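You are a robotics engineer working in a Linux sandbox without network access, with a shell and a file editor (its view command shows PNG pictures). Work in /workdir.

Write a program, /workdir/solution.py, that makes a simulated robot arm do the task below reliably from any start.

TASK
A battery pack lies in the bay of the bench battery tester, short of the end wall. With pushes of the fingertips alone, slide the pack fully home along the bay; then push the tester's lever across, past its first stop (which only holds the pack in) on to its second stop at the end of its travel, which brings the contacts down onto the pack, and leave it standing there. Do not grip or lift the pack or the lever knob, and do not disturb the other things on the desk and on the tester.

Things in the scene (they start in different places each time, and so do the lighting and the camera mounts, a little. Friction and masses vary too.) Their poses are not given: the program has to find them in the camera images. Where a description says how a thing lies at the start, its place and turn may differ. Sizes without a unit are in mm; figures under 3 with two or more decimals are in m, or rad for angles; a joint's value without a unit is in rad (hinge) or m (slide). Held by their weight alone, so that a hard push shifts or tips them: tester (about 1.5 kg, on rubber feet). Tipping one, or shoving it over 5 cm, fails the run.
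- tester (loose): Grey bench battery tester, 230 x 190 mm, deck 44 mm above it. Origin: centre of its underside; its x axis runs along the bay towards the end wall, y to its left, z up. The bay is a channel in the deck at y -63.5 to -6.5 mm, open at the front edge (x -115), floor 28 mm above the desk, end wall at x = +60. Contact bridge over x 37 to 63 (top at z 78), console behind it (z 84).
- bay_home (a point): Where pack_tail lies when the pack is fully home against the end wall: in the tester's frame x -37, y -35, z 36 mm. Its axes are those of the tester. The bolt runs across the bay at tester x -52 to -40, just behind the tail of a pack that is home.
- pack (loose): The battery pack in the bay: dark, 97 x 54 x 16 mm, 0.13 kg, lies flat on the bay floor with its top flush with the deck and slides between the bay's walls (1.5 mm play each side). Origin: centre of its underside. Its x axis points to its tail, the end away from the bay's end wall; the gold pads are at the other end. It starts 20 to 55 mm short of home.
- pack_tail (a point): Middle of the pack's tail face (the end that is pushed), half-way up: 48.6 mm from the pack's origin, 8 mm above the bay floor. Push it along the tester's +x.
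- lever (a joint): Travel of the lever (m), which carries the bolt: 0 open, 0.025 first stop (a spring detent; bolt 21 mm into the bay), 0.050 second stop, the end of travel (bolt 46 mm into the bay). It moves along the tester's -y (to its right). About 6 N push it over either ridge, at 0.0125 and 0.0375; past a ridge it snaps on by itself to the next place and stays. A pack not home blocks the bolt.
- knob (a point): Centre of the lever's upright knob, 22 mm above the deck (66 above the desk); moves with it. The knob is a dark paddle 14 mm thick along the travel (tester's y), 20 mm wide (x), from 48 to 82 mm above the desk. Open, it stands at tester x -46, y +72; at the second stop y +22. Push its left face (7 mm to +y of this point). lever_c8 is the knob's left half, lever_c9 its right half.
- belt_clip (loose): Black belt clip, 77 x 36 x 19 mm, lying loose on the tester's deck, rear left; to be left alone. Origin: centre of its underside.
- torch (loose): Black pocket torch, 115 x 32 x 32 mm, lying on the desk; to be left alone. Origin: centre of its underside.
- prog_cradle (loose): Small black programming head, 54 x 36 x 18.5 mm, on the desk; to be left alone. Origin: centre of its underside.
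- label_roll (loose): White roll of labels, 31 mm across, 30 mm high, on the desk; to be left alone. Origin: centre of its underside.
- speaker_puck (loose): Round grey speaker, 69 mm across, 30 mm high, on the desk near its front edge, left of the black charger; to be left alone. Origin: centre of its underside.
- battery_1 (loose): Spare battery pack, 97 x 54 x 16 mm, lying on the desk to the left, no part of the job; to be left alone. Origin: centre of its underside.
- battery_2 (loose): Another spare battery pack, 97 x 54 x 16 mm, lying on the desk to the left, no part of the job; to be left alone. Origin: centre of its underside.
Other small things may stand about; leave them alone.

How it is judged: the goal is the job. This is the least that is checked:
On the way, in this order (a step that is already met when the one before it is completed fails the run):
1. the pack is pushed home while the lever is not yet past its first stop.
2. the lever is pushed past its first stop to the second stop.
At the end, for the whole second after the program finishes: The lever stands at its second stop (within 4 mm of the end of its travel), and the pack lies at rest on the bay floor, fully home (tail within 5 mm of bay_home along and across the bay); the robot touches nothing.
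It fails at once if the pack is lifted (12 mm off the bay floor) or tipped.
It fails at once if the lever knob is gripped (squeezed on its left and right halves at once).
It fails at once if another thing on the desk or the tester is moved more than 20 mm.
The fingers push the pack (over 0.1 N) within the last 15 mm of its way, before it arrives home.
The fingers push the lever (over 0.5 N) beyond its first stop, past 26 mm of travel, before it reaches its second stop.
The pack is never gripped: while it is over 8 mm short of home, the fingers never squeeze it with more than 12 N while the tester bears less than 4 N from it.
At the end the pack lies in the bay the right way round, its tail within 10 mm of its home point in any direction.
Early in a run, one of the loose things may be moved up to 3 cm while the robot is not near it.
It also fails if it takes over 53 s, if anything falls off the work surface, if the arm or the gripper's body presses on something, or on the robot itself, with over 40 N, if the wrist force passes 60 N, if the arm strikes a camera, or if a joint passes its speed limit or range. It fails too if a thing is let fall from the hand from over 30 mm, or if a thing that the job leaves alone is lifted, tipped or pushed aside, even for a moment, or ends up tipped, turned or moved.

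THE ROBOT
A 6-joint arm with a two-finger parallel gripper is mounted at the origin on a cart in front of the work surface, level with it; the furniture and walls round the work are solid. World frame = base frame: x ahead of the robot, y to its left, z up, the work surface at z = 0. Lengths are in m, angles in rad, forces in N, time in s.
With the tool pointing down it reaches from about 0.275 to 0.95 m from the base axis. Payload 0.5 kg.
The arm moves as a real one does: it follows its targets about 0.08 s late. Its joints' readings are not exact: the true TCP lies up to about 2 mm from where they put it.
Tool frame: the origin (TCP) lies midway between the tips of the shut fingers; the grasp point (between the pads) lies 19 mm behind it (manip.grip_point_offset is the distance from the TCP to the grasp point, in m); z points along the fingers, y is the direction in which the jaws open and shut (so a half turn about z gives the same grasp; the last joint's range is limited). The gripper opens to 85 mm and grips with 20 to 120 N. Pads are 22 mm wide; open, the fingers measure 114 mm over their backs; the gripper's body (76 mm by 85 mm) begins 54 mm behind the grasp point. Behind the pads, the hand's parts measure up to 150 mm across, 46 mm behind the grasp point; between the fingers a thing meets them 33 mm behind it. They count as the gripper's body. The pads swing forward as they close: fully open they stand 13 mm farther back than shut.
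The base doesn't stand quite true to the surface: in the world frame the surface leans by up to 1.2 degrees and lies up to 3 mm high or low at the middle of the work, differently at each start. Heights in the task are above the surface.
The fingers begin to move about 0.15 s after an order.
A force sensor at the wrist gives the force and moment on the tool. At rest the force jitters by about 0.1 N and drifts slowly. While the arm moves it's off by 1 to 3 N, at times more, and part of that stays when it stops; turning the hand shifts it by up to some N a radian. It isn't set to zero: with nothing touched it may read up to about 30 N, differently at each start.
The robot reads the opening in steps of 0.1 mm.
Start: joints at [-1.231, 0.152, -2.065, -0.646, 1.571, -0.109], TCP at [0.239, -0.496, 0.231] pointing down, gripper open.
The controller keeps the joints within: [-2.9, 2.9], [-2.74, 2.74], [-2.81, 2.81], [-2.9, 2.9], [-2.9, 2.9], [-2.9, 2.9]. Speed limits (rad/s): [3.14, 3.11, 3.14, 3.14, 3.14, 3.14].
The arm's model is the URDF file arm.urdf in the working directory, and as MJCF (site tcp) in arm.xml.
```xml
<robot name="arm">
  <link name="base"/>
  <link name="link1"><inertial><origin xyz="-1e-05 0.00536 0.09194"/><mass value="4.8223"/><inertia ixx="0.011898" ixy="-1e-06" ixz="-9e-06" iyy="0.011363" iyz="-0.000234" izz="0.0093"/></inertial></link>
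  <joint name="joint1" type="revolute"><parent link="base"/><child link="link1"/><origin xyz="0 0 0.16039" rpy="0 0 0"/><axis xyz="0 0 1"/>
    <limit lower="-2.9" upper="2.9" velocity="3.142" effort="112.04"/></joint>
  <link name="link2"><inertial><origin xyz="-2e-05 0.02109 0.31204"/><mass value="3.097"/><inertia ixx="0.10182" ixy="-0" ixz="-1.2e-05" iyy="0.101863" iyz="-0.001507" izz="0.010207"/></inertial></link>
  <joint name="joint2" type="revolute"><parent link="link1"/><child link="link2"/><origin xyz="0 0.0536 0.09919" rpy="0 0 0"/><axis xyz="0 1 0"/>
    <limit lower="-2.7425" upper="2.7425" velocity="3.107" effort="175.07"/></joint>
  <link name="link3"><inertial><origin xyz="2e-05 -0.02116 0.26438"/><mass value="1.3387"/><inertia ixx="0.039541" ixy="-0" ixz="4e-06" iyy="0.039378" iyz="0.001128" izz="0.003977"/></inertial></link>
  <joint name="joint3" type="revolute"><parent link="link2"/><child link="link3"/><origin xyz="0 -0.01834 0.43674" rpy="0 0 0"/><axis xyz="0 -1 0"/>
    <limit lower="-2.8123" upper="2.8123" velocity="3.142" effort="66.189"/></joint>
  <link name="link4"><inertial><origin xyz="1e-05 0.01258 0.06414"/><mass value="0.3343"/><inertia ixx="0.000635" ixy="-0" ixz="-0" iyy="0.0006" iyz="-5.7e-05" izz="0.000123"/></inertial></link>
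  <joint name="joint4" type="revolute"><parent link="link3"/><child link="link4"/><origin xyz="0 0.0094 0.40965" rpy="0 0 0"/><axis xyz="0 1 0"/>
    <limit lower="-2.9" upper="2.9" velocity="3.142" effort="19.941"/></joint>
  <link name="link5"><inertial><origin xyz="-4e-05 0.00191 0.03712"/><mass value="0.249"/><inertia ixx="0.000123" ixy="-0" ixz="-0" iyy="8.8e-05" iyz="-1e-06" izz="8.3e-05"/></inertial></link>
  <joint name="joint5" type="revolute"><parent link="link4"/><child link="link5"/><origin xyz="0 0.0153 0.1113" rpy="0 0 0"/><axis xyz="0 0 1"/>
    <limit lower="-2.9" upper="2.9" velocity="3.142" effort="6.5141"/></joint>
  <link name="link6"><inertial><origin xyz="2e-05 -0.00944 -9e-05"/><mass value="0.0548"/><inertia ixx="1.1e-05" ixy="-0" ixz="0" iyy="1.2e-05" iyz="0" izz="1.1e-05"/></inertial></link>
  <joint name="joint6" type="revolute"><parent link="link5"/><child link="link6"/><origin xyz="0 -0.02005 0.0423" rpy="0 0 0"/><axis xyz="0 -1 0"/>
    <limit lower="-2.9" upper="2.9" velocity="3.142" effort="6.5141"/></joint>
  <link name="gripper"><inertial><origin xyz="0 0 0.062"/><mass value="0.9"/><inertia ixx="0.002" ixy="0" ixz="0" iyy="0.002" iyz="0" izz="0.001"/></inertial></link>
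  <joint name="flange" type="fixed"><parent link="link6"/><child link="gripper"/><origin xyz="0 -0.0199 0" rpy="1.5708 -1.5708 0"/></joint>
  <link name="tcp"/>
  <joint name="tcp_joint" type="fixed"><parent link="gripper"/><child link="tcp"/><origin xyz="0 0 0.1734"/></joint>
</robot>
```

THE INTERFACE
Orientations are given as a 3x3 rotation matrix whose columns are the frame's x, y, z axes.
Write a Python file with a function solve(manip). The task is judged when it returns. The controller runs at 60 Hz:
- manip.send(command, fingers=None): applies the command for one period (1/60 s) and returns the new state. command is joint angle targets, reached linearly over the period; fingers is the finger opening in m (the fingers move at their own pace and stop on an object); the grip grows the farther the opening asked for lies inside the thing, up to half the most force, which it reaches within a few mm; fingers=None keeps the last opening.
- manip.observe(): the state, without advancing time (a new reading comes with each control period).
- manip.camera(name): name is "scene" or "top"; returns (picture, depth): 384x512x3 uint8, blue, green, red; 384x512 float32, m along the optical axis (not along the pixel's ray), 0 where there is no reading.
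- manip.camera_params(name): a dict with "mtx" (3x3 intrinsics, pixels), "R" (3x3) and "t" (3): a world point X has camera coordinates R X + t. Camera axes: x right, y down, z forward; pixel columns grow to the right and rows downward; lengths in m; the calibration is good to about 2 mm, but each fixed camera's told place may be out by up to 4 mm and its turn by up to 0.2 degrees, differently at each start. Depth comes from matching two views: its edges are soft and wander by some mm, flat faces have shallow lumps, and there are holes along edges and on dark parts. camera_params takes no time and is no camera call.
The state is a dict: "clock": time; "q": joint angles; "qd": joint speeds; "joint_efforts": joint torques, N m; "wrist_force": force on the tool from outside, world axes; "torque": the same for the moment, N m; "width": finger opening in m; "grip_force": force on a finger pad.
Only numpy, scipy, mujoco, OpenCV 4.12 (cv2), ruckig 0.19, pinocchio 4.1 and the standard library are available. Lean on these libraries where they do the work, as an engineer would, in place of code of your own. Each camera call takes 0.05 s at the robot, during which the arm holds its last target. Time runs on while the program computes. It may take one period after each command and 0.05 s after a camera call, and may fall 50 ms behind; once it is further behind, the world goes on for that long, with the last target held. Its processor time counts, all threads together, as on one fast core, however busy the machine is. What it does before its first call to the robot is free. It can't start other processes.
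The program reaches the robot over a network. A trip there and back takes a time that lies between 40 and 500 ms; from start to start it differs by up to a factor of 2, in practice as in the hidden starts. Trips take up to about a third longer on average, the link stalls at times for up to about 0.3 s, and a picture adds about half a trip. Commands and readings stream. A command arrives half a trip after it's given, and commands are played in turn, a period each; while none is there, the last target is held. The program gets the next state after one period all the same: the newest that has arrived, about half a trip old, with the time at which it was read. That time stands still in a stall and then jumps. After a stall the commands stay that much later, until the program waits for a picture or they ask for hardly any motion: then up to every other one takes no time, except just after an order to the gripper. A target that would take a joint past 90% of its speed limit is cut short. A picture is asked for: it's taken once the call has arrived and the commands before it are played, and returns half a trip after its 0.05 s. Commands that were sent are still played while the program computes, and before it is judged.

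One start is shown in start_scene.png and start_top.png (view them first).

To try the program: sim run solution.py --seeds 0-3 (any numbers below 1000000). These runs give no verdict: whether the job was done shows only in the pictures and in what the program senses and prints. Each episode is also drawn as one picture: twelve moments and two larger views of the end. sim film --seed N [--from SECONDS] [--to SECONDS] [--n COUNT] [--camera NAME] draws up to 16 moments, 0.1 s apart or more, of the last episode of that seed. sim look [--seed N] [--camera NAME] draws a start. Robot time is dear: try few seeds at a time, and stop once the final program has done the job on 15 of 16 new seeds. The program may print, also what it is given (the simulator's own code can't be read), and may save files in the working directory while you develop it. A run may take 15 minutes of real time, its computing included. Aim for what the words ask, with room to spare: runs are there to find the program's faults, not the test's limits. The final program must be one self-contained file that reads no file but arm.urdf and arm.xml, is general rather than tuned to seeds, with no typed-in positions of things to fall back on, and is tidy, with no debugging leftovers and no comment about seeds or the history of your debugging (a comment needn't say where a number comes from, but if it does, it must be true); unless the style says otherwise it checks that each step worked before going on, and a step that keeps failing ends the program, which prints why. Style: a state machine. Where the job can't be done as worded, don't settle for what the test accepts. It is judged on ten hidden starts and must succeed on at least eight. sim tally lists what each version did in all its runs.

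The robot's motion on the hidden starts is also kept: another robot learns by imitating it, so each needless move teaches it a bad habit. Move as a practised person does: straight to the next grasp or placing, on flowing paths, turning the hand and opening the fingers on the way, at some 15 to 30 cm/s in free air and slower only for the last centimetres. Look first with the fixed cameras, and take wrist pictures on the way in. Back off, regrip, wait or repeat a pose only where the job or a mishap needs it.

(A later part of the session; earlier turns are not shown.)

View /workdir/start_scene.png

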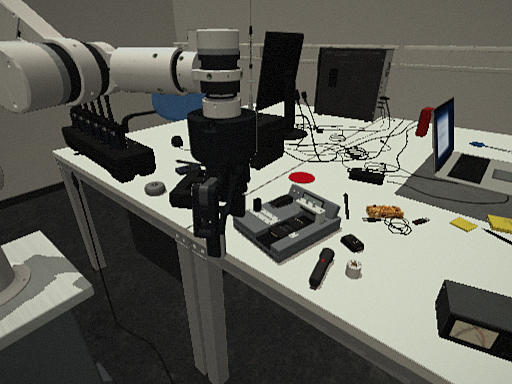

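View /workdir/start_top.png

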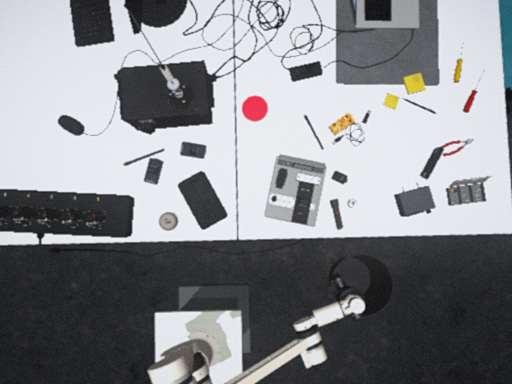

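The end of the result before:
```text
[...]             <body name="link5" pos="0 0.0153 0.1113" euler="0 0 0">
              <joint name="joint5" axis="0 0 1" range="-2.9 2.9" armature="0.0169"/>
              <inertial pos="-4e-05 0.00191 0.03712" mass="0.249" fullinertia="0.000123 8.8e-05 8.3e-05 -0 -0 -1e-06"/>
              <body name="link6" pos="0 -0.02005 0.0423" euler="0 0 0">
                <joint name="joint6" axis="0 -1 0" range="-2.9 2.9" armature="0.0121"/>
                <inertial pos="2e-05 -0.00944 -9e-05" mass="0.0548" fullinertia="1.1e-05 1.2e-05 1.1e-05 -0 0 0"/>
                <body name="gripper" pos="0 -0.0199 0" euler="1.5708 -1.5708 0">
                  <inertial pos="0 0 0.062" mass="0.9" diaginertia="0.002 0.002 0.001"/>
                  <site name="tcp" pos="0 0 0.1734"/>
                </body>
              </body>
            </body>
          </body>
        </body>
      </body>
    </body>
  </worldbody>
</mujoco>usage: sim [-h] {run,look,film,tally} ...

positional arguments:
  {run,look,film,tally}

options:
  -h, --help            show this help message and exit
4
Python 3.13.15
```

```bash
cd /workdir; sim run --help; sim look --help; sim film --help; mkdir -p dev data; cat > dev/cap.py <<'E'
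import numpy as np, pickle, time, os
def solve(manip):
    d={}
    s=manip.observe(); print(s)
    for k in range(2):
      for n in ("top","scene"):
        d[n,k]=manip.camera(n); d[n]=manip.camera_params(n); print(manip.observe()['clock'])
    d['s']=s
    print([a for a in dir(manip) if not a.startswith('_')], manip.grip_point_offset, d['top'], d['scene'])
    i=len(os.listdir('/workdir/data'))
    pickle.dump(d,open(f'/workdir/data/{time.time():.2f}.pkl','wb'))
E
sim run dev/cap.py --seeds 0-3; ls data pics
```

```text
usage: sim run [-h] [--seeds SEEDS] [--film] program

positional arguments:
  program

options:
  -h, --help     show this help message and exit
  --seeds SEEDS
  --film
usage: sim look [-h] [--seed SEED] [--camera CAMERA]

options:
  -h, --help       show this help message and exit
  --seed SEED
  --camera CAMERA
usage: sim film [-h] [--seed SEED] [--from START] [--to STOP] [--n N]
                [--camera CAMERA]

options:
  -h, --help       show this help message and exit
  --seed SEED
  --from START
  --to STOP
  --n N
  --camera CAMERA
seed 0: ran (1.98 s)
  peaks (forces smoothed over 0.04 s; joint_speed as a share of its limit): {'wrist_N': 0.02, 'joint_speed': 0.0}
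  printed:
    {'clock': 0.0, 'q': array([-1.23122015,  0.15213325, -2.06583511, -0.64533798,  1.57080095,
           -0.10926245]), 'qd': array([ 0.00138043, -0.00086041, -0.00300818, -0.00049102, -0.00191304,
           -0.00033522]), 'joint_efforts': array([-7.37953476e-02, -1.28733665e+01,  9.79803297e+00, -2.04983270e+00,
           -2.61748466e-03,  1.85071014e-03]), 'wrist_force': array([  4.35981415,   8.4912999 , -14.23005466]), 'torque': array([ 0.26453461, -0.01398569,  0.07322374]), 'grip_force': 0.0, 'width': 0.08536500000000001}
    0.1333
    0.2667
    0.4667
    0.6417
    ['PlanningError', 'camera', 'camera_params', 'grip_point_offset', 'observe', 'send'] 0.0187 {'mtx': array([[480.96013971,   0.        , 259.16422464],
           [  0.        , 480.96013971, 185.34183065],
           [  0.        ,   0.        ,   1.        ]]), 'R': array([[ 0.00408647, -0.99994639, -0.00951397],
           [-0.99522866, -0.00313934, -0.09751952],
           [ 0.09748442,  0.00986709, -0.99518814]]), 't': array([-0.22172124,  0.62493239,  1.75805379])} {'mtx': array([[287.78953051,   0.        , 253.67101525],
           [  0.        , 287.78953051, 189.0253465 ],
           [  0.        ,   0.        ,   1.        ]]), 'R': array([[ 0.64042618, -0.76713114, -0.036934  ],
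           [-0.36681131, -0.26326736, -0.89226664],
           [ 0.67476201,  0.58497873, -0.44999569]]), 't': array([-0.57176477,  0.21568129,  0.63627367])}
seed 1: ran (1.82 s)
  peaks (forces smoothed over 0.04 s; joint_speed as a share of its limit): {'wrist_N': 0.02, 'joint_speed': 0.0}
  printed:
    {'clock': 0.0, 'q': array([-1.23120479,  0.15216221, -2.06587242, -0.64537008,  1.57079906,
           -0.10918491]), 'qd': array([-0.00050451,  0.00040222, -0.00229614, -0.00082798,  0.00268568,
            0.0024658 ]), 'joint_efforts': array([ 2.02252761e-01, -1.64470246e+01,  9.75893250e+00, -2.04331270e+00,
            1.86995683e-02,  4.36798215e-03]), 'wrist_force': array([ 1.29536532, -8.01533696, -3.66726254]), 'torque': array([0.02391278, 0.00670383, 0.00110155]), 'grip_force': 0.0, 'width': 0.08536500000000001}
    0.1083
    0.2417
    0.3667
    0.5
    ['PlanningError', 'camera', 'camera_params', 'grip_point_offset', 'observe', 'send'] 0.0187 {'mtx': array([[480.96013971,   0.        , 259.16422464],
           [  0.        , 480.96013971, 185.34183065],
           [  0.        ,   0.        ,   1.        ]]), 'R': array([[-0.01925975, -0.99980032,  0.00532812],
           [-0.9978546 ,  0.01888821, -0.06268524],
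           [ 0.06257208, -0.00652399, -0.99801912]]), 't': array([-0.22670323,  0.59935647,  1.76968428])} {'mtx': array([[287.78953051,   0.        , 253.67101525],
           [  0.        , 287.78953051, 189.0253465 ],
           [  0.        ,   0.        ,   1.        ]]), 'R': array([[ 0.64366219, -0.76519567, -0.01321248],
           [-0.36461466, -0.29143377, -0.8843769 ],
           [ 0.67287082,  0.57405744, -0.46658646]]), 't': array([-0.57780806,  0.2213907 ,  0.61489985])}
seed 2: ran (2.02 s)
  peaks (forces smoothed over 0.04 s; joint_speed as a share of its limit): {'wrist_N': 0.08, 'joint_speed': 0.0}
  printed:
    {'clock': 0.0, 'q': array([-1.23114848,  0.15216065, -2.06584283, -0.64534261,  1.57078014,
           -0.109162  ]), 'qd': array([-0.00082343, -0.00116308,  0.00189277,  0.00146015,  0.0017853 ,
           -0.0021479 ]), 'joint_efforts': array([-1.38021860e-01, -1.28645488e+01,  1.26713888e+01, -2.04973753e+00,
           -6.07832298e-03, -3.50464845e-03]), 'wrist_force': array([ -0.32497306,  -3.11984271, -12.19064677]), 'torque': array([ 0.09058661, -0.1768986 ,  0.0435794 ]), 'grip_force': 0.0, 'width': 0.08536500000000001}
    0.1333
    0.3083
    0.4833
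    0.675
    ['PlanningError', 'camera', 'camera_params', 'grip_point_offset', 'observe', 'send'] 0.0187 {'mtx': array([[480.96013971,   0.        , 259.16422464],
           [  0.        , 480.96013971, 185.34183065],
           [  0.        ,   0.        ,   1.        ]]), 'R': array([[-0.02898871, -0.99940222, -0.01883792],
           [-0.99470309,  0.03070147, -0.09809783],
           [ 0.09861754,  0.01589441, -0.99499847]]), 't': array([-0.21326473,  0.61620526,  1.78042749])} {'mtx': array([[287.78953051,   0.        , 253.67101525],
           [  0.        , 287.78953051, 189.0253465 ],
           [  0.        ,   0.        ,   1.        ]]), 'R': array([[ 0.64626944, -0.76309546, -0.00459683],
           [-0.34935405, -0.29050349, -0.89081955],
           [ 0.67844496,  0.57731537, -0.45433402]]), 't': array([-0.58231543,  0.19436236,  0.63985001])}
seed 3: ran (2.02 s)
  peaks (forces smoothed over 0.04 s; joint_speed as a share of its limit): {'wrist_N': 0.09, 'joint_speed': 0.0}
  printed:
    {'clock': 0.0, 'q': array([-1.23117067,  0.15216007, -2.06586609, -0.64534384,  1.57085755,
           -0.10920066]), 'qd': array([-0.00139934,  0.0015625 ,  0.00142079,  0.00032602, -0.00077455,
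           -0.00130566]), 'joint_efforts': array([-2.60557834e-01, -1.65644898e+01,  1.25612325e+01, -2.03589891e+00,
           -1.43616821e-02, -7.56211016e-04]), 'wrist_force': array([ 3.98371961, -0.06077799,  0.28460317]), 'torque': array([-0.00693649, -0.05094426,  0.03466187]), 'grip_force': 0.0, 'width': 0.08536500000000001}
    0.1333
    0.3167
    0.4917
    0.675
    ['PlanningError', 'camera', 'camera_params', 'grip_point_offset', 'observe', 'send'] 0.0187 {'mtx': array([[480.96013971,   0.        , 259.16422464],
           [  0.        , 480.96013971, 185.34183065],
           [  0.        ,   0.        ,   1.        ]]), 'R': array([[-0.01243555, -0.9998805 , -0.00918413],
           [-0.9944419 ,  0.01332721, -0.10443992],
           [ 0.10454984,  0.00783431, -0.99448879]]), 't': array([-0.22410247,  0.60783339,  1.76708156])} {'mtx': array([[287.78953051,   0.        , 253.67101525],
           [  0.        , 287.78953051, 189.0253465 ],
           [  0.        ,   0.        ,   1.        ]]), 'R': array([[ 0.67087372, -0.74085852,  0.03251316],
           [-0.30485142, -0.31549076, -0.89862739],
           [ 0.67601336,  0.59295382, -0.43750623]]), 't': array([-0.57248966,  0.18094006,  0.6328303 ])}
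4 run
data:
1799219990.21.pkl
1799219990.31.pkl
1799219990.48.pkl
1799219990.49.pkl

pics:
```

```bash
cd /workdir; cat > dev/v.py <<'E'
import numpy as np, pickle, glob, cv2
rows=[]
for f in sorted(glob.glob('data/*.pkl')):
    d=pickle.load(open(f,'rb')); row=[]
    for n,h in (('top',50),('scene',75)):
        im,z=d[n,0]; p=d[n]; K=p['mtx']
        v,u=np.mgrid[:384,:512]
        X=(np.stack([(u-K[0,2])/K[0,0]*z,(v-K[1,2])/K[1,1]*z,z],-1)-p['t'])@p['R']
        c=K@(p['R']@np.array([.59,-.35,.04])+p['t']); c=(c[:2]/c[2]).astype(int)
        sl=np.s_[c[1]-h:c[1]+h,c[0]-h:c[0]+h]
        hh=cv2.applyColorMap(np.clip((X[...,2]+.015)/.11*255,0,255).astype(np.uint8),cv2.COLORMAP_TURBO); hh[z==0]=0
        row+= [cv2.resize(a[sl],(450,450),interpolation=cv2.INTER_NEAREST) for a in (im,hh)]
        print(n,-p['R'].T@p['t'])
    rows.append(np.hstack(row))
cv2.imwrite('pics/v.png',np.vstack(rows))
E
python dev/v.py; sim look --seed 0; sim look --seed 0 --camera foo
```

View /workdir/pics/v.png

```text
top [ 0.43117762 -0.26035449  1.82795356]
scene [ 0.01013093 -0.75729456  0.46117061]
top [ 0.41692007 -0.24602028  1.81876669]
scene [ 0.01142636 -0.74228807  0.45807834]
top [ 0.45147382 -0.23709434  1.80842794]
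scene [ 0.01595417 -0.75404328  0.45764806]
top [ 0.48297153 -0.22643333  1.80495746]
scene [ 0.03888733 -0.73060334  0.47506249]
picture: /workdir/pics/look_1.png
refused: cameras: scene, top
```

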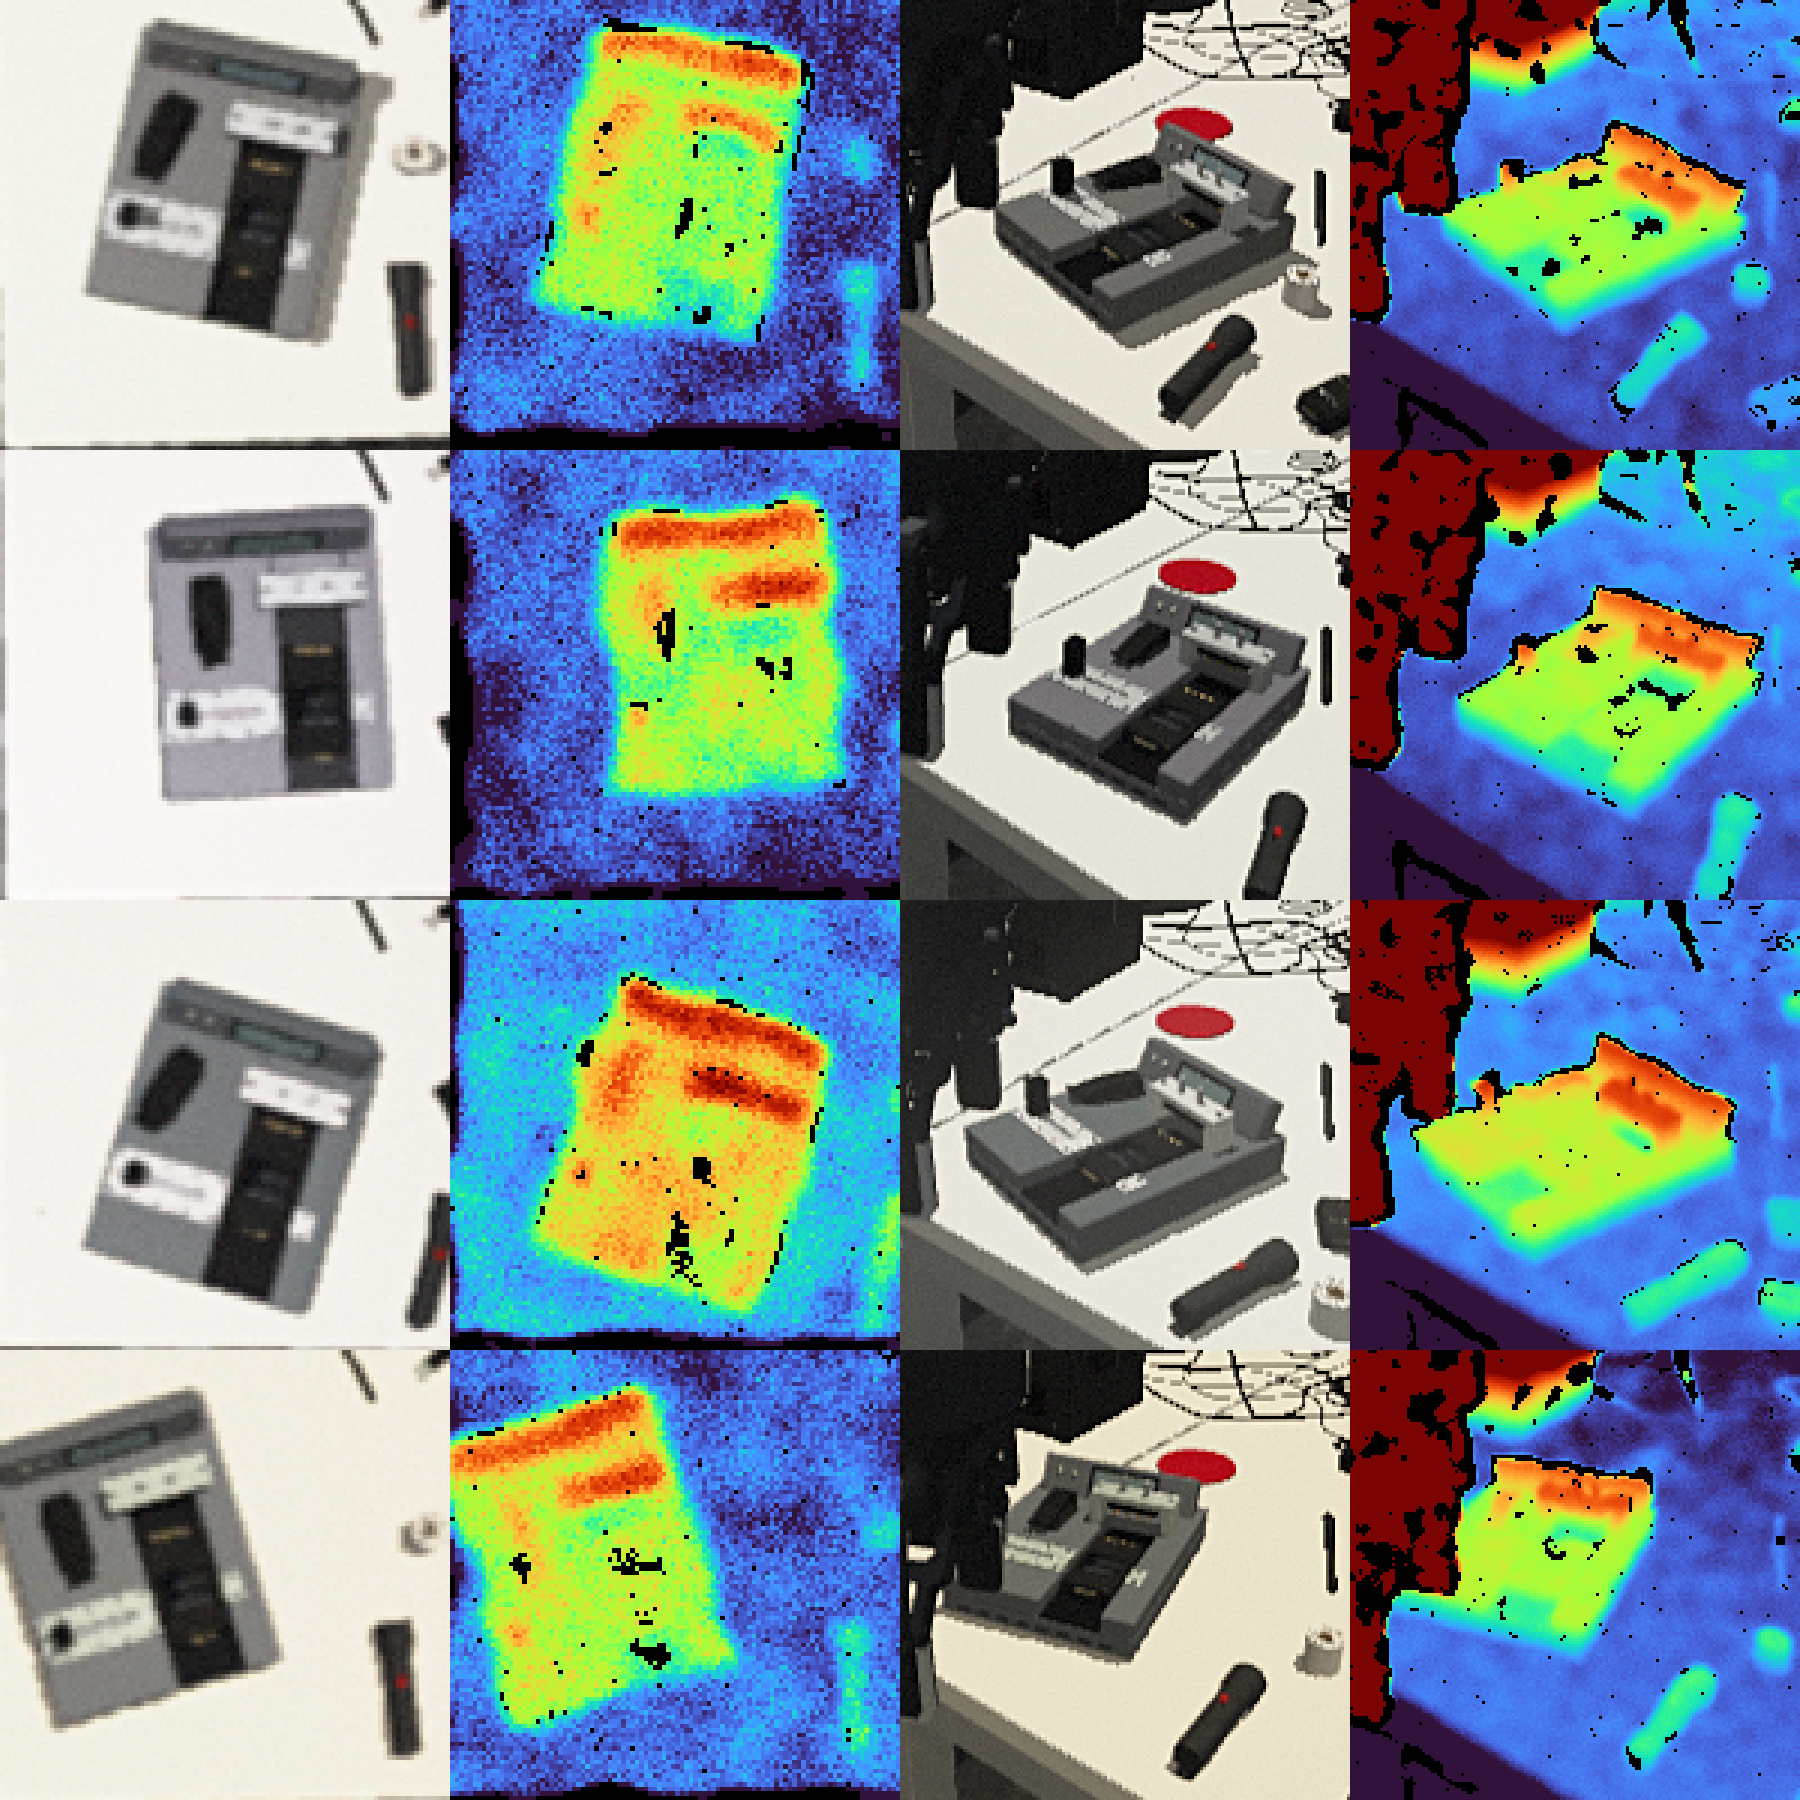

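```bash
cd /workdir; cat > dev/v2.py <<'E'
import numpy as np, pickle, glob, cv2
from scipy import ndimage as ni
rows=[]
for f in sorted(glob.glob('data/*.pkl')):
    d=pickle.load(open(f,'rb')); row=[]
    for n in ('top','scene'):
        im,z=d[n,0]; p=d[n]; K=p['mtx']
        v,u=np.mgrid[:384,:512]
        X=(np.stack([(u-K[0,2])/K[0,0]*z,(v-K[1,2])/K[1,1]*z,z],-1)-p['t'])@p['R']
        for rad in (.5,.25):
          m=(z>0)&(abs(X[...,2])<.03)&(np.hypot(X[...,0]-.6,X[...,1]+.33)<rad)&(im.min(-1)>150)
          P=X[m]; A=np.c_[P[:,0]-.6,P[:,1]+.33,np.ones(len(P))]; w=np.ones(len(P),bool)
          for i in range(5):
            c=np.linalg.lstsq(A[w],P[w,2],rcond=None)[0]; r=P[:,2]-A@c; w=abs(r)<2.5*r[w].std()
          print(n,rad,np.round(c*1e3,1),round(r[w].std()*1e3,1), 'temporal',np.round(np.std((z-d[n,1][1])[m&(d[n,1][1]>0)])*1e3,1))
        H=X[...,2]-((X[...,0]-.6)*c[0]+(X[...,1]+.33)*c[1]+c[2])
        if n=='top':
            m=((H>.025)&(H<.1)&(z>0)).astype(np.uint8); m=cv2.morphologyEx(m,cv2.MORPH_CLOSE,np.ones((3,3)));m=cv2.morphologyEx(m,cv2.MORPH_OPEN,np.ones((5,5)))
            L,k=ni.label(m); cc=K@(p['R']@np.array([.6,-.33,.04])+p['t']); cc=(cc[:2]/cc[2]).astype(int)
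            P=X[(L==L[cc[1],cc[0]])&(z>0)][:,:2]; (cx,cy),(a,b),ang=cv2.minAreaRect(P.astype(np.float32)); ang=np.radians((ang+45)%90-45); print(' tester',cx,cy,a,b,np.degrees(ang))
        gx,gy=np.mgrid[140:-140:-.5,120:-120:-.5]/1e3
        W=np.stack([cx+gx*np.cos(ang)-gy*np.sin(ang),cy+gx*np.sin(ang)+gy*np.cos(ang),gx*0],-1); W[...,2]=(W[...,0]-.6)*c[0]+(W[...,1]+.33)*c[1]+c[2]+.044
        U=(W@p['R'].T+p['t'])@K.T; U=(U[...,:2]/U[...,2:]).astype(np.float32)
        r=cv2.remap(im,U,None,cv2.INTER_CUBIC); r=(255*(r/255)**.6).astype(np.uint8)
        for x,y in ((115,95),(-115,95),(115,-95),(-115,-95),(-115,-6.5),(-115,-63.5),(-46,72),(37,-6.5),(37,-63.5)): cv2.circle(r,(int((120-y)*2),int((140-x)*2)),3,(0,0,255),-1)
        row.append(r)
    rows.append(np.vstack(row))
cv2.imwrite('pics/v.png',np.hstack(rows))
E
python dev/v2.py
```

View /workdir/pics/v.png

```text
top 0.5 [ 2.6 14.8 -3.7] 6.4 temporal 8.0
top 0.25 [ 0.9 16.8 -4.2] 6.3 temporal 8.0
 tester 0.6345421075820923 -0.3456341624259949 0.19379957020282745 0.25453969836235046 -10.355888366699219
scene 0.5 [ 4.6 17.  -3.5] 1.6 temporal 3.3
scene 0.25 [ 4.8 14.  -3.7] 1.5 temporal 3.7
top 0.5 [15.4  2.3 -2.8] 6.1 temporal 7.9
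top 0.25 [22.1 -2.5 -3.6] 6.1 temporal 7.8
 tester 0.6186748743057251 -0.3854791820049286 0.24303783476352692 0.20065508782863617 4.105721473693848
scene 0.5 [20.5  2.7 -3.1] 1.6 temporal 3.4
scene 0.25 [20.   0.5 -3.4] 1.7 temporal 3.8
top 0.5 [-3.9  8.3 10.2] 6.0 temporal 7.8
top 0.25 [-12.5   5.2  10.5] 6.1 temporal 8.3
 tester 0.5839386582374573 -0.35688403248786926 0.2036879062652588 0.24664996564388275 -15.3739013671875
scene 0.5 [-4.7 14.1  2.4] 1.5 temporal 3.3
scene 0.25 [-6.5 17.1  2.8] 1.6 temporal 4.0
top 0.5 [-13.5   1.3  -0.8] 5.9 temporal 7.5
top 0.25 [-8.4 -0.4 -0.9] 6.1 temporal 7.5
 tester 0.6126303672790527 -0.2720751464366913 0.2513875663280487 0.20020850002765656 15.802034378051758
scene 0.5 [-16.9   0.5  -1.8] 1.4 temporal 3.2
scene 0.25 [-15.    3.4  -1.2] 1.3 temporal 3.1
```

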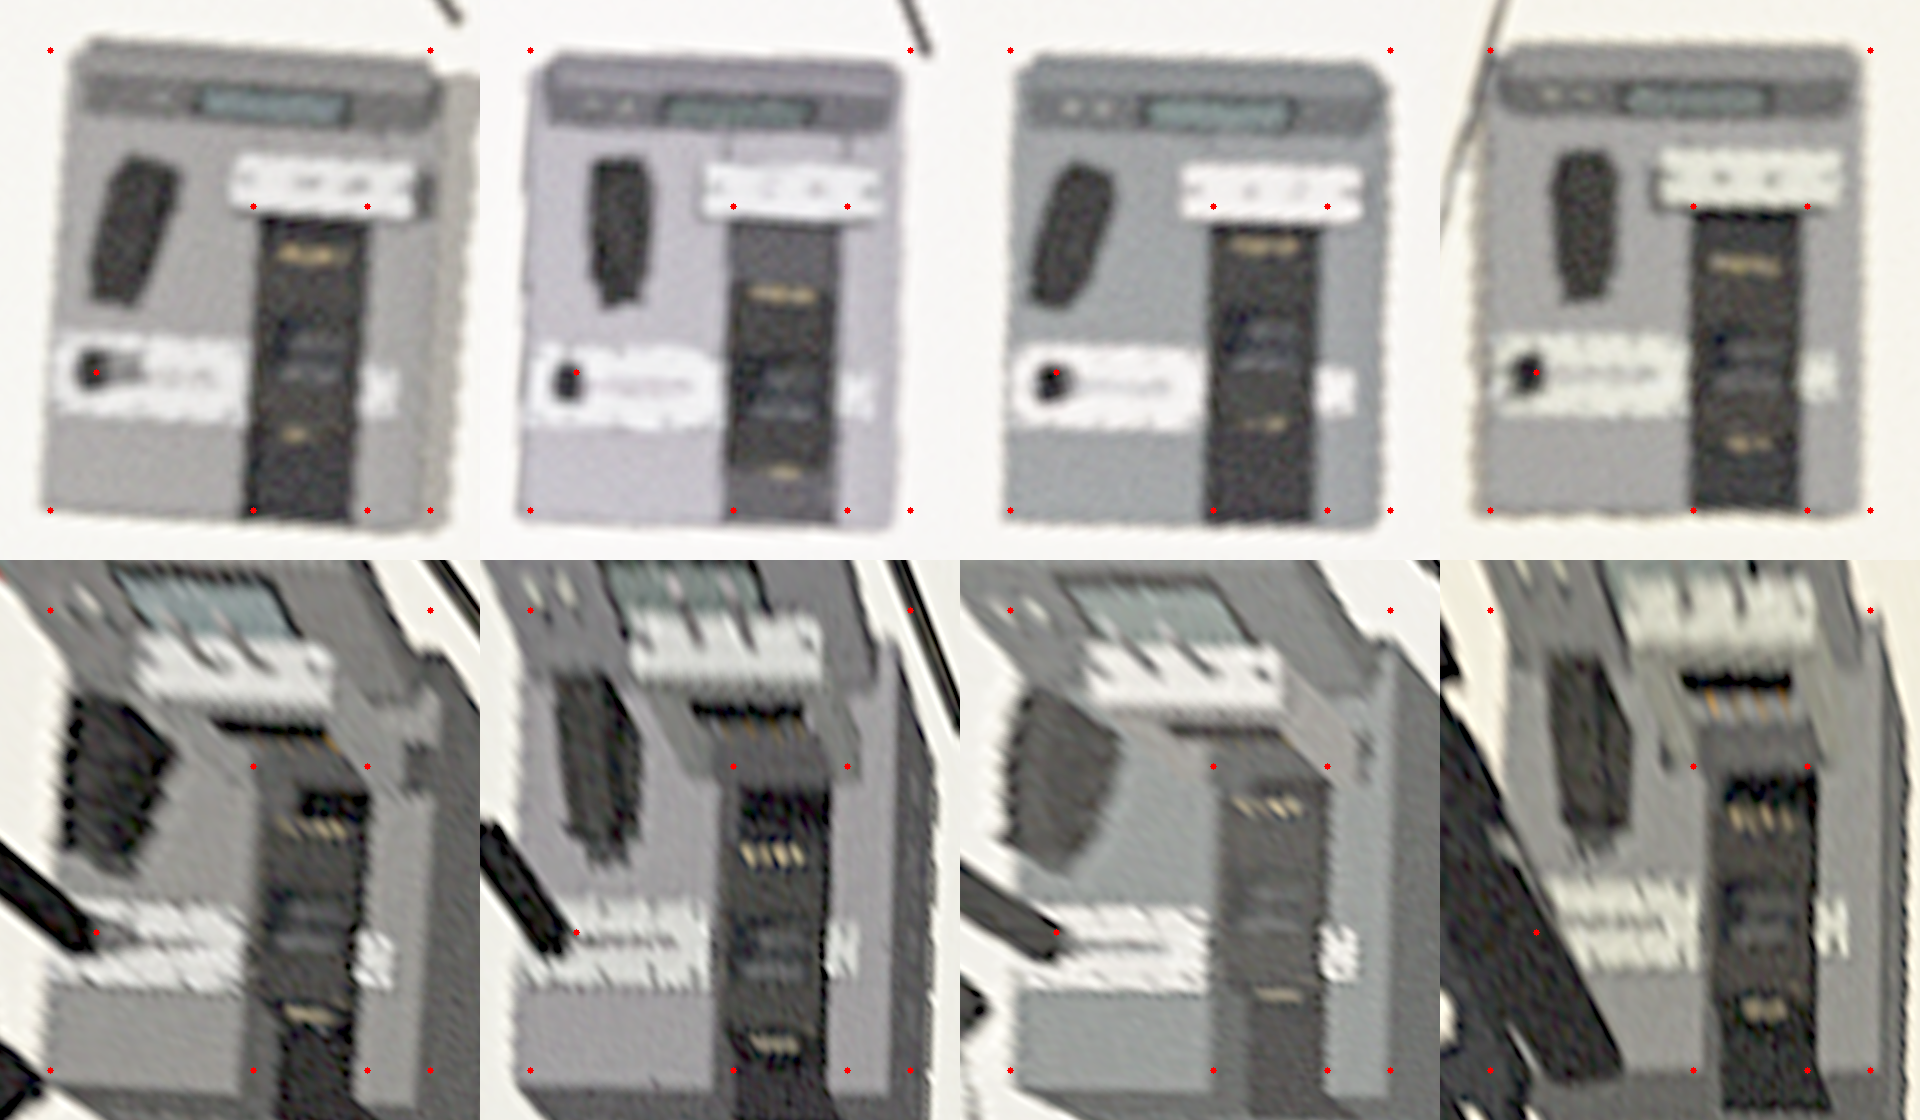

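```bash
cd /workdir; cat > dev/perc.py <<'E'
"""Slide the battery pack home in the tester, then push the lever to its second stop.

The tester is found with the two fixed cameras. Both pushes are made with the shut
fingers, and the wrist force tells where the end wall and the knob really are.
Lengths are in m; points called "local" are in the tester's frame.
"""
import os
from dataclasses import dataclass

import cv2
import mujoco
import numpy as np
from scipy import ndimage
from scipy.optimize import least_squares
from scipy.spatial.transform import Rotation, Slerp

MM = 1e-3
DT = 1 / 60

# The tester, in its own frame.
HALF_LENGTH, HALF_WIDTH = 115 * MM, 95 * MM
DECK_Z, BRIDGE_Z = 44 * MM, 78 * MM
BAY_Y, BAY_HALF_WIDTH = -35 * MM, 28.5 * MM
HOME_X = -37 * MM
KNOB_X, KNOB_Y, KNOB_TOP = -46 * MM, 72 * MM, 82 * MM
KNOB_HALF_X, KNOB_HALF_Y = 10 * MM, 7 * MM
LEVER_TRAVEL = 50 * MM
GOLD_MARKS = (3 * MM, 92 * MM)      # on the pack's top, measured from its tail

# Edges that show in the pictures, in mm: from (x, y), to (x, y), height, and whether the
# side to the left of that direction is the brighter (+1), the darker (-1) or either (0).
EDGES = (
    ((-110, -63.5), (-64, -63.5), 44, -1), ((-28, -63.5), (25, -63.5), 44, -1),   # bay, right
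    ((-110, -6.5), (-72, -6.5), 44, 1), ((-20, -6.5), (25, -6.5), 44, 1),         # bay, left
    ((-115, 0), (-115, 88), 44, 0), ((-115, -90), (-115, -69), 44, 0),            # deck, front
    ((-108, -95), (70, -95), 44, 0), ((-108, 95), (-72, 95), 44, -0),             # deck, sides
    ((-20, 95), (70, 95), 44, 1),
    ((-67, 2), (-67, 84), 46, 1), ((-25, 2), (-25, 84), 46, -1),                  # lever plate
    ((37, -72), (37, 2), 78, -1), ((63, -72), (63, 2), 78, 1),                    # bridge
)
CAMERA_ERROR = {"scene": 2.5 * MM, "top": 4 * MM}   # expected error of a camera, at the tester


class StepFailed(Exception):
    """A step did not work; the message says why."""


# ---------------------------------------------------------------- perception

@dataclass
class Frame:
    """A pose in the world."""
    origin: np.ndarray
    axes: np.ndarray

    def to_world(self, local):
        return np.asarray(local) @ self.axes.T + self.origin

    def to_local(self, world):
        return (np.asarray(world) - self.origin) @ self.axes


@dataclass
class Desk:
    """The plane z = slope . (x, y) + height."""
    slope: np.ndarray
    height: float

    def z(self, xy):
        return xy @ self.slope + self.height

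    def frame(self, x, y, yaw):
        """The frame of a thing standing on the desk."""
        up = np.append(-self.slope, 1.0)
        ahead = np.array([np.cos(yaw), np.sin(yaw), 0.0])
        ahead[2] = ahead[:2] @ self.slope
        up, ahead = up / np.linalg.norm(up), ahead / np.linalg.norm(ahead)
        return Frame(np.array([x, y, self.z(np.array([x, y]))]),
                     np.column_stack([ahead, np.cross(up, ahead), up]))


class View:
    """One picture with its depth and calibration."""

    def __init__(self, manip, name):
        picture, self.depth = manip.camera(name)
        params = manip.camera_params(name)
        self.name = name
        self.mtx, self.R, self.t = (np.asarray(params[key]) for key in ("mtx", "R", "t"))
        self.colour = picture.astype(np.float32)
        self.grey = cv2.cvtColor(self.colour, cv2.COLOR_BGR2GRAY)
        self.nearest = cv2.erode(np.where(self.depth > 0, self.depth, np.float32(9)), np.ones((7, 7)))

    def project(self, points):
        """Pixel (column, row) and depth of world points."""
        p = (points @ self.R.T + self.t) @ self.mtx.T
        return p[..., :2] / p[..., 2:], p[..., 2]

    def sample(self, image, points, interpolation=cv2.INTER_LINEAR):
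        """Values of an image at a two-dimensional array of world points."""
        pixels = self.project(points)[0].astype(np.float32)
        return cv2.remap(image, pixels, None, interpolation, borderMode=cv2.BORDER_CONSTANT)

    def sees(self, points):
        """Whether each point is in the picture and clear of anything well in front of it."""
        return self.sample(self.nearest, points, cv2.INTER_NEAREST) > self.project(points)[1] - 0.07

    def cloud(self, stride=1):
        """World point of each pixel; NaN where there is no depth."""
        rows, cols = np.mgrid[:self.depth.shape[0]:stride, :self.depth.shape[1]:stride]
        depth = np.where(self.depth > 0, self.depth, np.nan)[::stride, ::stride]
        rays = np.dstack([cols, rows, np.ones_like(rows)]) @ np.linalg.inv(self.mtx).T
        return (rays * depth[..., None] - self.t) @ self.R


def grid(xs, ys, z):
    """Points (x, y, z) with x along the rows and y along the columns."""
    x, y = np.meshgrid(xs, ys, indexing="ij")
    return np.dstack([x, y, np.full_like(x, z)])


def fit_desk(view, centre):
    """Fit the desk's plane to the bright, low points around a place."""
    points = view.cloud(2)[view.grey[::2, ::2] > 0.6 * np.percentile(view.grey, 95)]
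    points = points[(abs(points[:, 2]) < 0.025) & (np.linalg.norm(points[:, :2] - centre, axis=1) < 0.4)]
    if len(points) < 300:
        raise StepFailed("the desk does not show in the depth picture")
    design = np.column_stack([points[:, :2], np.ones(len(points))])
    keep = np.ones(len(points), bool)
    for _ in range(5):
        plane = np.linalg.lstsq(design[keep], points[keep, 2], rcond=None)[0]
        error = points[:, 2] - design @ plane
        keep = abs(error) < 2.5 * error[keep].std()
    return Desk(plane[:2], plane[2])


def tester_template(yaw, cell):
    """Brightness and height of the tester and a strip of desk, seen from above, less their means."""
    half = round(0.17 / cell)
    steps = np.arange(-half, half + 1) * cell
    x, y, _ = np.moveaxis(grid(steps, steps, 0) @ Rotation.from_euler("z", yaw).as_matrix(), -1, 0) / MM
    maps = np.zeros((2, *x.shape), np.float32)
    for x0, x1, y0, y1, brightness, height in (
            (-130, 130, -110, 110, 1.0, 0),     # desk
            (-115, 115, -95, 95, 0.5, 44),      # deck
            (-115, 37, -63.5, -6.5, 0.1, 38),   # bay
            (-67, -25, -6.5, 90, 0.9, 46),      # lever plate
            (37, 63, -79, 9, 0.9, 70),          # bridge
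            (85, 115, -90, 90, 0.4, 75)):       # console
        maps[:, (x0 < x) & (x < x1) & (y0 < y) & (y < y1)] = [[brightness], [height]]
    inside = maps[0] > 0
    maps[:, inside] -= maps[:, inside].mean(axis=1, keepdims=True)
    return maps


def search_tester(top, near=None):
    """Rough (x, y, yaw) of the tester in the top view: anywhere in reach, or near a known pose."""
    if near is None:
        cell, low, high = 7 * MM, (0.1, -1.0), (1.1, 1.0)
        yaws = np.radians(np.arange(-180, 180, 6))
    else:
        cell, low, high = 4 * MM, near[:2] - 0.22, near[:2] + 0.22
        yaws = near[2] + np.radians(np.arange(-15, 16, 3))
    points = grid(np.arange(low[0], high[0], cell), np.arange(low[1], high[1], cell), DECK_Z)
    heights = top.cloud()[..., 2].astype(np.float32)
    heights = np.clip(np.nan_to_num(heights, nan=DECK_Z), -0.01, 0.09)
    clear = top.sees(points)
    maps = [top.sample(cv2.blur(image, (2, 2), anchor=(0, 0)) if False else cv2.GaussianBlur(image, (3, 3), 0), points) for image in (top.grey, heights)]
    maps = [np.where(clear, m - m[clear].mean(), 0).astype(np.float32) for m in maps]
    best_score, best_pose = -np.inf, None
    for yaw in yaws:
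        templates = tester_template(yaw, cell)
        score = sum(cv2.matchTemplate(m, t, cv2.TM_CCOEFF_NORMED) for m, t in zip(maps, templates))
        corner = np.unravel_index(score.argmax(), score.shape)
        if score[corner] > best_score:
            row, col = np.array(corner) + templates.shape[1] // 2
            best_score, best_pose = score[corner], np.append(points[row, col, :2], yaw)
    return best_pose


def edge_samples():
    """Points every 5 mm along the tester's edges, their left normals and their contrast signs."""
    points, normals, signs = [], [], []
    for start, end, z, sign in EDGES:
        along = np.subtract(end, start)
        length = np.linalg.norm(along)
        for x, y in np.linspace(start, end, int(length / 5) + 1):
            points.append((x * MM, y * MM, z * MM))
            normals.append((-along[1] / length, along[0] / length, 0))
            signs.append(sign)
    return np.array(points), np.array(normals), np.array(signs)


EDGE_POINTS, EDGE_NORMALS, EDGE_SIGNS = edge_samples()


def find_edges(view, frame, reach):
    """Look across each model edge for the steepest change in brightness.

    Returns the indices of the samples that show an edge and the world points where they do.
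    """
    step = 0.5 * MM
    offsets = np.arange(-reach, reach + step / 2, step)
    lines = frame.to_world(EDGE_POINTS[:, None] + offsets[:, None] * EDGE_NORMALS[:, None])
    slope = ndimage.gaussian_filter1d(view.sample(view.grey, lines), 1.5 * MM / step, order=1, mode="nearest")
    slope = np.where(EDGE_SIGNS[:, None] == 0, abs(slope), EDGE_SIGNS[:, None] * slope)
    peak = slope.argmax(axis=1)
    found = np.flatnonzero(view.sees(lines).all(axis=1) & (slope.max(axis=1) > 1.0)
                           & (peak > 0) & (peak < len(offsets) - 1))
    return found, lines[found, peak[found]]


def fit_tester(views, desk, rough):
    """Fit the tester's edges in all views, each of which may be off by its calibration error.

    Returns the pose (x, y, yaw) and, for each camera, the frame in which it shows the tester.
    """
    def frames(p):
        return [desk.frame(*(p[:2] + shift), p[2]) for shift in p[3:].reshape(-1, 2)]

    def edge_errors(p, edges):
        return np.concatenate([np.sum((frame.to_local(seen) - EDGE_POINTS[i]) * EDGE_NORMALS[i], axis=1)
                               for frame, (i, seen) in zip(frames(p), edges)])

    def residuals(p, edges):
        return np.append(edge_errors(p, edges) / MM, 0.3 * p[3:] / camera_error)

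    camera_error = np.repeat([CAMERA_ERROR[view.name] for view in views], 2)
    p = np.append(rough, np.zeros(len(camera_error)))
    for reach in (14 * MM, 8 * MM, 5 * MM):
        edges = [find_edges(view, frame, reach) for view, frame in zip(views, frames(p))]
        p = least_squares(residuals, p, args=(edges,), loss="soft_l1", x_scale=MM, ftol=1e-4, max_nfev=12).x
    fitting = np.count_nonzero(abs(edge_errors(p, edges)) < 2 * MM)
    if fitting < 0.5 * len(EDGE_POINTS):
        raise StepFailed(f"the tester was not found: only {fitting} edge points fit")
    shifts = p[3:].reshape(-1, 2)
    weights = camera_error[::2] ** -2
    pose = np.append(p[:2] + weights @ shifts / weights.sum(), p[2])
    return pose, frames(p)


def find_tail(views, frames):
    """Local x of the pack's tail, from the gold marks on its top."""
    xs = np.arange(-112, 35) * MM
    strip = grid(xs, BAY_Y + np.arange(-12, 13, 2) * MM, DECK_Z)
    tails = np.arange(-112 * MM, HOME_X + 4 * MM, MM / 2)
    score = np.zeros(len(tails))
    for view, frame in zip(views, frames):
        points = frame.to_world(strip)
        blue, _, red = np.moveaxis(view.sample(view.colour, points), -1, 0)
        gold = np.mean((red - blue) / (red + blue + 60) * view.sees(points), axis=1)
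        gold = ndimage.gaussian_filter1d(gold, 2) - ndimage.median_filter(gold, 31)
        score += sum(np.interp(tails + mark, xs, gold, left=0, right=0) for mark in GOLD_MARKS)
    if score.max() < 0.06:
        raise StepFailed("the pack does not show in the bay")
    return tails[score.argmax()]
E
cat > dev/t.py <<'E'
import sys,pickle,glob,time; sys.path.insert(0,'dev')
from perc import *
class M:
    def __init__(s,d,k): s.d=d;s.k=k
    def camera(s,n): return s.d[n,s.k]
    def camera_params(s,n): return s.d[n]
np.set_printoptions(precision=1,suppress=True,linewidth=200)
rows=[]
eid=np.concatenate([[k]*(int(np.linalg.norm(np.subtract(e[1],e[0]))/5)+1) for k,e in enumerate(EDGES)])
for f in sorted(glob.glob('data/*.pkl')):
  d=pickle.load(open(f,'rb'))
  for k in range(2):
    t=time.process_time()
    vs=[View(M(d,k),n) for n in ('scene','top')]
    r=search_tester(vs[1]); t1=time.process_time(); desk=fit_desk(vs[0],r[:2]); pose,fr=fit_tester(vs,desk,r); tail=find_tail(vs,fr)
    print(r*1e3,pose*1e3,'cam diff',(fr[1].origin-fr[0].origin)*1e3,'tail',tail*1e3,'t %.3f %.3f'%(t1-t,time.process_time()-t1))
  row=[]
  for v,F in zip(vs,fr):
    i,s=find_edges(v,F,.005); e=np.sum((F.to_local(s)-EDGE_POINTS[i])*EDGE_NORMALS[i],1)*1e3
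    print('   ',v.name,len(i),np.array([np.median(e[eid[i]==k]) if (eid[i]==k).any() else np.nan for k in range(len(EDGES))]))
    G=grid(np.arange(140,-140,-.5)*MM,np.arange(120,-120,-.5)*MM,DECK_Z); im=v.sample(v.colour,F.to_world(G),cv2.INTER_CUBIC).clip(0,255); im=(255*(im/255)**.6).astype(np.uint8)
    for x,y,z in EDGE_POINTS*1e3:
        if z<50: cv2.circle(im,(int((120-y)*2),int((140-x)*2)),1,(0,0,255),-1)
    cv2.line(im,(270,int((140-tail*1e3)*2)),(350,int((140-tail*1e3)*2)),(0,255,0))
    row.append(im)
  rows.append(np.vstack(row))
cv2.imwrite('pics/v.png',np.hstack(rows))
m=mujoco.MjModel.from_xml_path('arm.xml');dd=mujoco.MjData(m);dd.qpos[:]=d['s']['q'];mujoco.mj_forward(m,dd);print(np.round(dd.site_xmat[0].reshape(3,3),3).tolist(),dd.site_xpos*1e3)
E
python dev/t.py
```

View /workdir/pics/v.png

```text
[ 632.  -349.  -209.4] [ 624.1 -343.3 -243.3] cam diff [ 5.3 -2.  -0. ] tail -71.99999999999997 t 0.579 0.119
[ 632.  -349.  -209.4] [ 624.3 -343.2 -242.9] cam diff [ 5.  -2.2 -0. ] tail -71.99999999999997 t 0.500 0.105
    scene 151 [-0.5 -0.   1.  -0.3 -0.5  0.   1.  -2.  -2.   4.5  2.5  1.  -1. ]
    top 158 [ 1.5  1.   0.5  1.2  0.8  1.  -1.5  0.3  0.   nan  4.5 -0.5 -1. ]
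[ 611.  -384.   104.7] [ 609.4 -378.8   53.4] cam diff [ 1.2 -3.9  0. ] tail -88.99999999999999 t 0.556 0.107
[ 611. -384.    0.] [ 609.5 -378.9   53.3] cam diff [ 1.  -3.9  0. ] tail -88.99999999999999 t 0.330 0.090
    scene 151 [-0.5 -0.5  0.5  0.  -0.5 -0.   0.5 -1.  -1.3  4.  -1.5  1.  -1. ]
    top 155 [-1.  -1.   0.2 -0.5  0.   0.5  0.5  0.7  0.5  nan  nan -0.5  0.5]
[ 583.  -356.  -314.2] [ 574.1 -353.1 -291.7] cam diff [2.2 1.4 0. ] tail -64.99999999999996 t 0.349 0.063
[ 583.  -356.  -314.2] [ 574.2 -353.1 -292.1] cam diff [2.  1.3 0. ] tail -65.99999999999996 t 0.224 0.062
    scene 151 [-0.5 -1.   0.8 -1.   0.   0.5  0.  -0.5  2.7  nan  2.5  0.5 -0.5]
    top 155 [ 1.   1.   0.8  1.   0.   0.  -1.  -0.  -0.   nan  nan  0.5 -0.5]
[ 611.  -272.   314.2] [ 612.2 -274.5  276.5] cam diff [-5.9  7.1  0.1] tail -81.99999999999997 t 0.235 0.058
[ 611.  -272.   314.2] [ 612.3 -274.6  275.9] cam diff [-5.9  7.1  0.1] tail -81.99999999999997 t 0.212 0.060
    scene 116 [-0.2 -0.5  0.5 -0.5 -0.5  0.5  0.5  nan  nan  nan  3.   0.5 -2. ]
    top 157 [-0.5 -1.5 -0.7 -1.5  1.   2.   0.   3.5  3.   nan  4.3 -0.5 -1. ]
[[0.434, -0.901, -0.001], [-0.901, -0.434, 0.002], [-0.002, -0.0, -1.0]] [[ 238.5 -495.   230.6]]
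```

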